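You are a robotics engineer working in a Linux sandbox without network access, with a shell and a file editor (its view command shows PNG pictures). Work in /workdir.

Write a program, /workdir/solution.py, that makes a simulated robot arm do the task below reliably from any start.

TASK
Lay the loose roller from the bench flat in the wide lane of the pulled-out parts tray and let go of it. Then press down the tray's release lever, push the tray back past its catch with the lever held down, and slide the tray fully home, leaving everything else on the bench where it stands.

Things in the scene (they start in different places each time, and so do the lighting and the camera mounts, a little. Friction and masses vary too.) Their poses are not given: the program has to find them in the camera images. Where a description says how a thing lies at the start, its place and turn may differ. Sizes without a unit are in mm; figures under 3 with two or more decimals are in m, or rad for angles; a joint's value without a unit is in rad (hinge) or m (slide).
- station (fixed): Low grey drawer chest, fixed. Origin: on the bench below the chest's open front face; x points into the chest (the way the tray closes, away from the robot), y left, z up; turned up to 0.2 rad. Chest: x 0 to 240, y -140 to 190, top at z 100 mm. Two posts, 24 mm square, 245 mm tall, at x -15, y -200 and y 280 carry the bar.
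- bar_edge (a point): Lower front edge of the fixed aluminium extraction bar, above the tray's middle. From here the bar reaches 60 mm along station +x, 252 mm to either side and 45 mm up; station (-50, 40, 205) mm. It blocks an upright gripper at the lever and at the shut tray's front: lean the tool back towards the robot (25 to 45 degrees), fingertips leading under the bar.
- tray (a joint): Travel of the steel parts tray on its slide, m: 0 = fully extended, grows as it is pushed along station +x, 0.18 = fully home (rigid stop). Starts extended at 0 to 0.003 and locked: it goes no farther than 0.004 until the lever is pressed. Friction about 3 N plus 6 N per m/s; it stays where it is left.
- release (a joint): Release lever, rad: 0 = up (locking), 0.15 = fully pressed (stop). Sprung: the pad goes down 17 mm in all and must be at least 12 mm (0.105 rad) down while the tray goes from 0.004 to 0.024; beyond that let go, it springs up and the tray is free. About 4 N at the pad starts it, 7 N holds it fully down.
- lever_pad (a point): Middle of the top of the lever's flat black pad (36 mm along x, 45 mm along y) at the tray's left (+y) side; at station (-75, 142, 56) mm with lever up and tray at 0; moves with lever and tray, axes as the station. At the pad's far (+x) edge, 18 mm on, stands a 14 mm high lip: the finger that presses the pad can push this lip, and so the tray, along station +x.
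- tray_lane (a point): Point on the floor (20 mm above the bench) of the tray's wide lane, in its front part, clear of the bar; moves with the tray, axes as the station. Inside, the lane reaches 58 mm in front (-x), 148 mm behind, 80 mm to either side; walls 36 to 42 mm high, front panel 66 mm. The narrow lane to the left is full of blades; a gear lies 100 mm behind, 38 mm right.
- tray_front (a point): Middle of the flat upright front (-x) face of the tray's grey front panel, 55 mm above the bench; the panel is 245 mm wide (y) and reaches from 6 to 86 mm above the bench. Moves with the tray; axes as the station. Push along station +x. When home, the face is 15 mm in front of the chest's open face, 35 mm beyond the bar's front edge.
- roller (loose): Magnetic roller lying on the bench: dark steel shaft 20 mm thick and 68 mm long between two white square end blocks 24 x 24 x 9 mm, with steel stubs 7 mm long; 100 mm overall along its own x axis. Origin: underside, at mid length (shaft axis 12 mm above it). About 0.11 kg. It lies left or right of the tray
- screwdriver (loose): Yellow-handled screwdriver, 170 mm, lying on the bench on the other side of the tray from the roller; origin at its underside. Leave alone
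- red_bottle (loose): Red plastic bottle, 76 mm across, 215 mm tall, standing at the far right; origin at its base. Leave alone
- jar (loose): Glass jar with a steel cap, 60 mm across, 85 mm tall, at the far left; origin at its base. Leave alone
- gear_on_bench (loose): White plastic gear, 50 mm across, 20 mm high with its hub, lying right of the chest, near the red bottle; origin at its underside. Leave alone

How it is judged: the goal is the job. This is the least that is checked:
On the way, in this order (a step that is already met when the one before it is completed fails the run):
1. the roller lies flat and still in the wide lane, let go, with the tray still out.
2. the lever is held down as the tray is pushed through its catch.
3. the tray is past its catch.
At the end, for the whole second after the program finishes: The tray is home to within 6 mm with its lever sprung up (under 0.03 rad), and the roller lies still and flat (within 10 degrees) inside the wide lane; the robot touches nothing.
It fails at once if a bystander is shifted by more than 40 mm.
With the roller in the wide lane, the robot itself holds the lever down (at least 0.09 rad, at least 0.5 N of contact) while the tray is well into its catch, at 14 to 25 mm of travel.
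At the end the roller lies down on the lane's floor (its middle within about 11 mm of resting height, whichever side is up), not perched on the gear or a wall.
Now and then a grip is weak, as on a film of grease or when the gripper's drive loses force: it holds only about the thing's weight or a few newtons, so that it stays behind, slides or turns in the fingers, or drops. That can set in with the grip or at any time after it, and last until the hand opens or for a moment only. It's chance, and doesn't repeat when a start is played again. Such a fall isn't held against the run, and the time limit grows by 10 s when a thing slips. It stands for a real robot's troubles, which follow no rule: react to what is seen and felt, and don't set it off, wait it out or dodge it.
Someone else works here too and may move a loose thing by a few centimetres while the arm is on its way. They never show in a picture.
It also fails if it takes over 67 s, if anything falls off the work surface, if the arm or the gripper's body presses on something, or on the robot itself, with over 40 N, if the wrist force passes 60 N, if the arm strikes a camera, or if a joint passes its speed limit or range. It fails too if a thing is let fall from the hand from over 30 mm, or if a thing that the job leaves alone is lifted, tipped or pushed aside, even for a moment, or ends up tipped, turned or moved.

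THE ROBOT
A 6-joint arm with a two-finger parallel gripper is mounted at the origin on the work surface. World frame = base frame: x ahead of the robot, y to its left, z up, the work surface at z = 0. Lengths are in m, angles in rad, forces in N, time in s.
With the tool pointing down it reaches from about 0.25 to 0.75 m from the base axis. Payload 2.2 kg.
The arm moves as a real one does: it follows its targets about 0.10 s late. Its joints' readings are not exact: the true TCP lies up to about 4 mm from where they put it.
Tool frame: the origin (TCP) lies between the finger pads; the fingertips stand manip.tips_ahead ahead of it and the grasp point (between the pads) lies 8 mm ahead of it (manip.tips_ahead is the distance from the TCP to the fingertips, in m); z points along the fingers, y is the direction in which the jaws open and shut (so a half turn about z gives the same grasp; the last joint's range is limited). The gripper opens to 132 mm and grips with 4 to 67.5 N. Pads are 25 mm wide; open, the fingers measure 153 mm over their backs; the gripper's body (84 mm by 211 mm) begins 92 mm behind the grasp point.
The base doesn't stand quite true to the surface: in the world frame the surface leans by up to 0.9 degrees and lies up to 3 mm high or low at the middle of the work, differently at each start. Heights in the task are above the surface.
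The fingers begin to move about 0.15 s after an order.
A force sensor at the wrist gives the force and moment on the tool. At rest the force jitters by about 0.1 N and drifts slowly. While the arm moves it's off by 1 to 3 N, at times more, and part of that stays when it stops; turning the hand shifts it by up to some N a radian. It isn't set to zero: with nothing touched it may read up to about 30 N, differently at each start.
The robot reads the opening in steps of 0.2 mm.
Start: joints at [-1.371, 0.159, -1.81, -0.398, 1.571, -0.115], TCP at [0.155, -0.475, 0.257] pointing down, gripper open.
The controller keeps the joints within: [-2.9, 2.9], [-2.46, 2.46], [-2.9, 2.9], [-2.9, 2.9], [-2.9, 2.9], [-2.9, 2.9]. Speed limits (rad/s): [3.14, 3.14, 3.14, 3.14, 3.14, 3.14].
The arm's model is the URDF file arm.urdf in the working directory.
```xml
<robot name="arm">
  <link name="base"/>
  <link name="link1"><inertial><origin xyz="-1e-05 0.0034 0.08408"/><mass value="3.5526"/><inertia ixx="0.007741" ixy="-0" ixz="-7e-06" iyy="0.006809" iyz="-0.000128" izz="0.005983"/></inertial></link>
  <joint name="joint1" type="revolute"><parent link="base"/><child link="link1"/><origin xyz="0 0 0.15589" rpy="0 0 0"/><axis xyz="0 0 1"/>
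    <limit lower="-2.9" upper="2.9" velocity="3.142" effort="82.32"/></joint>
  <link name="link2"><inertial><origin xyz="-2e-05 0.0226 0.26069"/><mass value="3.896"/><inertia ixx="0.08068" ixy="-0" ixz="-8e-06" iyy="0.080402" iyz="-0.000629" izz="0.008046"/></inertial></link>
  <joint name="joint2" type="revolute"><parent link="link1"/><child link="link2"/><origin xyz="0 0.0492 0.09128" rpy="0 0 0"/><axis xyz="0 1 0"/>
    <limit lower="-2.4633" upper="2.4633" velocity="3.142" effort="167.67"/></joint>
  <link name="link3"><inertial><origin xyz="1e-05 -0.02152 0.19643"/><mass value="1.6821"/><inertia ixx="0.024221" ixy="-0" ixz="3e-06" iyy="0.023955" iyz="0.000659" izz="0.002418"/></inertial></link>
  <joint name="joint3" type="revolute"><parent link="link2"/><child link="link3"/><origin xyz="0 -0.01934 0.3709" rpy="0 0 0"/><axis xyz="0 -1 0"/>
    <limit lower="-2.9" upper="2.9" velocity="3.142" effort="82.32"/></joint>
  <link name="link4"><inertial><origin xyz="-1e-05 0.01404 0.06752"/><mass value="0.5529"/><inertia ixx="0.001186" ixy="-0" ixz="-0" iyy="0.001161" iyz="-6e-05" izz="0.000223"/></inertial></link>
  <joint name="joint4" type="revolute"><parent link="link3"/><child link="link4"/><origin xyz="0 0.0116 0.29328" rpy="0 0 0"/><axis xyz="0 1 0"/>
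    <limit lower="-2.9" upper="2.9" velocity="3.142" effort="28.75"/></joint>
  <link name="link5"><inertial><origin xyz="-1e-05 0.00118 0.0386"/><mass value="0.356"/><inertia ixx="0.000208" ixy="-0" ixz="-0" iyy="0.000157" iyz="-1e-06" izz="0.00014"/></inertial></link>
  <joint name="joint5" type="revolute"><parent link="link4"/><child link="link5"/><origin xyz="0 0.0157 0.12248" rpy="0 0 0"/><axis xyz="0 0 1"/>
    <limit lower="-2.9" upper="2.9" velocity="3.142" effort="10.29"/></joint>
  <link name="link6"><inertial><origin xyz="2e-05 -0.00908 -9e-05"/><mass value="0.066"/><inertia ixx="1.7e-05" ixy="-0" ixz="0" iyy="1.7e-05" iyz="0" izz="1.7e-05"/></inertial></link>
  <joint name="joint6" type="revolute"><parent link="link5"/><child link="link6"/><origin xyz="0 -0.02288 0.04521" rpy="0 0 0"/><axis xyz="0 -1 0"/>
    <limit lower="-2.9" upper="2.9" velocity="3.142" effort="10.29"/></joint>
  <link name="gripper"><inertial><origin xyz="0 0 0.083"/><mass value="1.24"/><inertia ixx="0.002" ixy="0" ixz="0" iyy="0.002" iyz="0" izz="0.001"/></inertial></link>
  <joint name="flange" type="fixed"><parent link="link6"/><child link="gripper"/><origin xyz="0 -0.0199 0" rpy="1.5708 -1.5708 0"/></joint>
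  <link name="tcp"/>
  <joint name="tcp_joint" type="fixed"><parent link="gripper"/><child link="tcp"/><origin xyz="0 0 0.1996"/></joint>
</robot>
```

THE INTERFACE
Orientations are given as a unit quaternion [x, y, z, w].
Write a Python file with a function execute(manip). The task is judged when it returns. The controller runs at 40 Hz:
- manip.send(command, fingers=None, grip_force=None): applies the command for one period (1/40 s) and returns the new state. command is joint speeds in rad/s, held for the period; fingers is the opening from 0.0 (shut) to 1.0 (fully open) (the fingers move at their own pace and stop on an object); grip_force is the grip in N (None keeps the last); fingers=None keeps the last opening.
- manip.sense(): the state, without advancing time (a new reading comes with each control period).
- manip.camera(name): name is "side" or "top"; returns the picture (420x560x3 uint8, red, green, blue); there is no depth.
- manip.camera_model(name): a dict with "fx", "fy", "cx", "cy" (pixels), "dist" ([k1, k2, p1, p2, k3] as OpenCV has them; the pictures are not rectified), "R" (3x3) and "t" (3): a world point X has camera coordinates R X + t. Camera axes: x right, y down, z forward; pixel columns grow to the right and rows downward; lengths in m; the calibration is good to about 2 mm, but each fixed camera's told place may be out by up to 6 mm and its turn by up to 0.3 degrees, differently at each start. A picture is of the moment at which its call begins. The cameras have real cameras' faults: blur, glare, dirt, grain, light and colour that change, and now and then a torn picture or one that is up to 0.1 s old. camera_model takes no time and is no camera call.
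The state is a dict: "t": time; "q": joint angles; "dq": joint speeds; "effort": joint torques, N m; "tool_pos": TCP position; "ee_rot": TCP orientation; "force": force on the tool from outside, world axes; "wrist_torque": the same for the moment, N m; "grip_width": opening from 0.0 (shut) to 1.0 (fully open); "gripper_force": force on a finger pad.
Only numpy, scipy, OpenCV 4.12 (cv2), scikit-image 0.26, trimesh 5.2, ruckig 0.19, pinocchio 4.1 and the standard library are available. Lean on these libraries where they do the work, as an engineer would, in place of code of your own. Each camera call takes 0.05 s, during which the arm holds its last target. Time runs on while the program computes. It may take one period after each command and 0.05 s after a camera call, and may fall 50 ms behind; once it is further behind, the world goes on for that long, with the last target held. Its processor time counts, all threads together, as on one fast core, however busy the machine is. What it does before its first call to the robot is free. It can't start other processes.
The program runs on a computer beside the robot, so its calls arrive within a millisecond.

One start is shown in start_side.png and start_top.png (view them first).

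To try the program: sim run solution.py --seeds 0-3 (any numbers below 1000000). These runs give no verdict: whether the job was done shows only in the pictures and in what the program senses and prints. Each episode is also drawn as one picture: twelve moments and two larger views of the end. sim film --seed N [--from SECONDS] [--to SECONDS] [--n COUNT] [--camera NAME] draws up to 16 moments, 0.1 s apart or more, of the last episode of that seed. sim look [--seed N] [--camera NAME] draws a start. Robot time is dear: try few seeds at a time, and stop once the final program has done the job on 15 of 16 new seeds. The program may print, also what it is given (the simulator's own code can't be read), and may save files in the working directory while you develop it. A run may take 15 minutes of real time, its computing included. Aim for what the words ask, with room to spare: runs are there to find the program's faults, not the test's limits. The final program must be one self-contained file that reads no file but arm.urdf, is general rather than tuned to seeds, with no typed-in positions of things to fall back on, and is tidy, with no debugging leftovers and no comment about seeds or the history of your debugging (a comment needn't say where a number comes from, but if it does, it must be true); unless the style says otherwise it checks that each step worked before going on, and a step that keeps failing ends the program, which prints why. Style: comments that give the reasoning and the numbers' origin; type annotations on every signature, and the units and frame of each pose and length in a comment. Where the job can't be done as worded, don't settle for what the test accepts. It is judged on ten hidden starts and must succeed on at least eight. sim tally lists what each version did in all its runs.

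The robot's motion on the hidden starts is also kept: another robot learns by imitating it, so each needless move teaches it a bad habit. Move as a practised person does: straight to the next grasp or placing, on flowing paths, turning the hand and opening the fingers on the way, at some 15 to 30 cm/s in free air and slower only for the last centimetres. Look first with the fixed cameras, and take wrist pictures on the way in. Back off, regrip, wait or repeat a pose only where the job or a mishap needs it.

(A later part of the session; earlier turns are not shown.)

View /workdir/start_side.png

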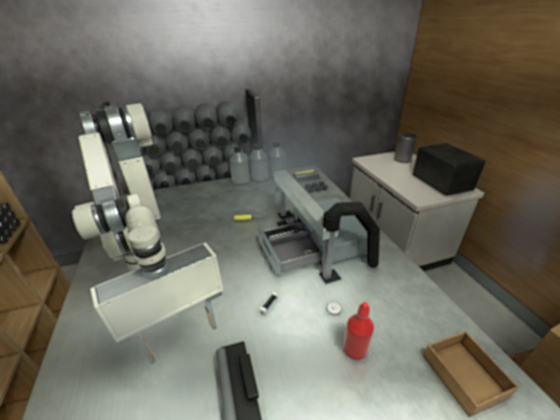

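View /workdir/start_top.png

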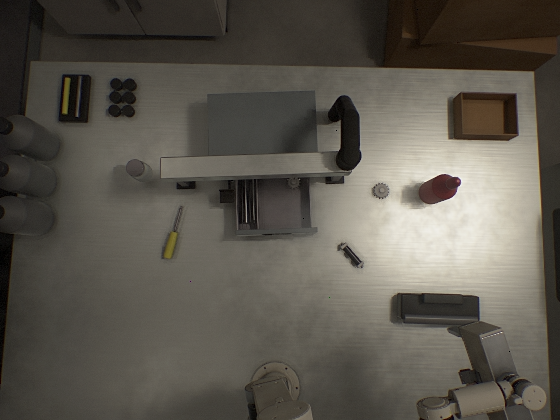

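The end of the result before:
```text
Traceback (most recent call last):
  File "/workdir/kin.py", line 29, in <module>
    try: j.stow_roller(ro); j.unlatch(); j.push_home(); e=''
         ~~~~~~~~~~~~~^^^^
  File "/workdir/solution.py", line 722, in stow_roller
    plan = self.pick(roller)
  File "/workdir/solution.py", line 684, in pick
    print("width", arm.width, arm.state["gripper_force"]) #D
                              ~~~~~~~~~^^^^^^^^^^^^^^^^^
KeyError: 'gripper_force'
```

```bash
cd /workdir; wc -l solution.py; sed -i 's/force=s.F,/force=s.F,gripper_force=0,/' kin.py; OMP_NUM_THREADS=1 python3 kin.py
```

```text
847 solution.py
145 [0.68  0.01  0.162] [0.534 0.251 1.106] [-0.105  0.261  0.   ] there is no room for the gripper at the roller 5 [1.371 0.159 1.811 0.397 1.571 0.115 0.    0.467 0.144 0.415 0.499 0.447 0.333]
max [1.371 1.152 2.784 2.761 1.977 2.502 2.4  ] min body-base, body-forearm, j4-base, j4z, gap, bottle [0.2   0.085 0.146 0.139 0.015 0.031] [0.272 0.091 0.193 0.14  0.018 0.211]
```

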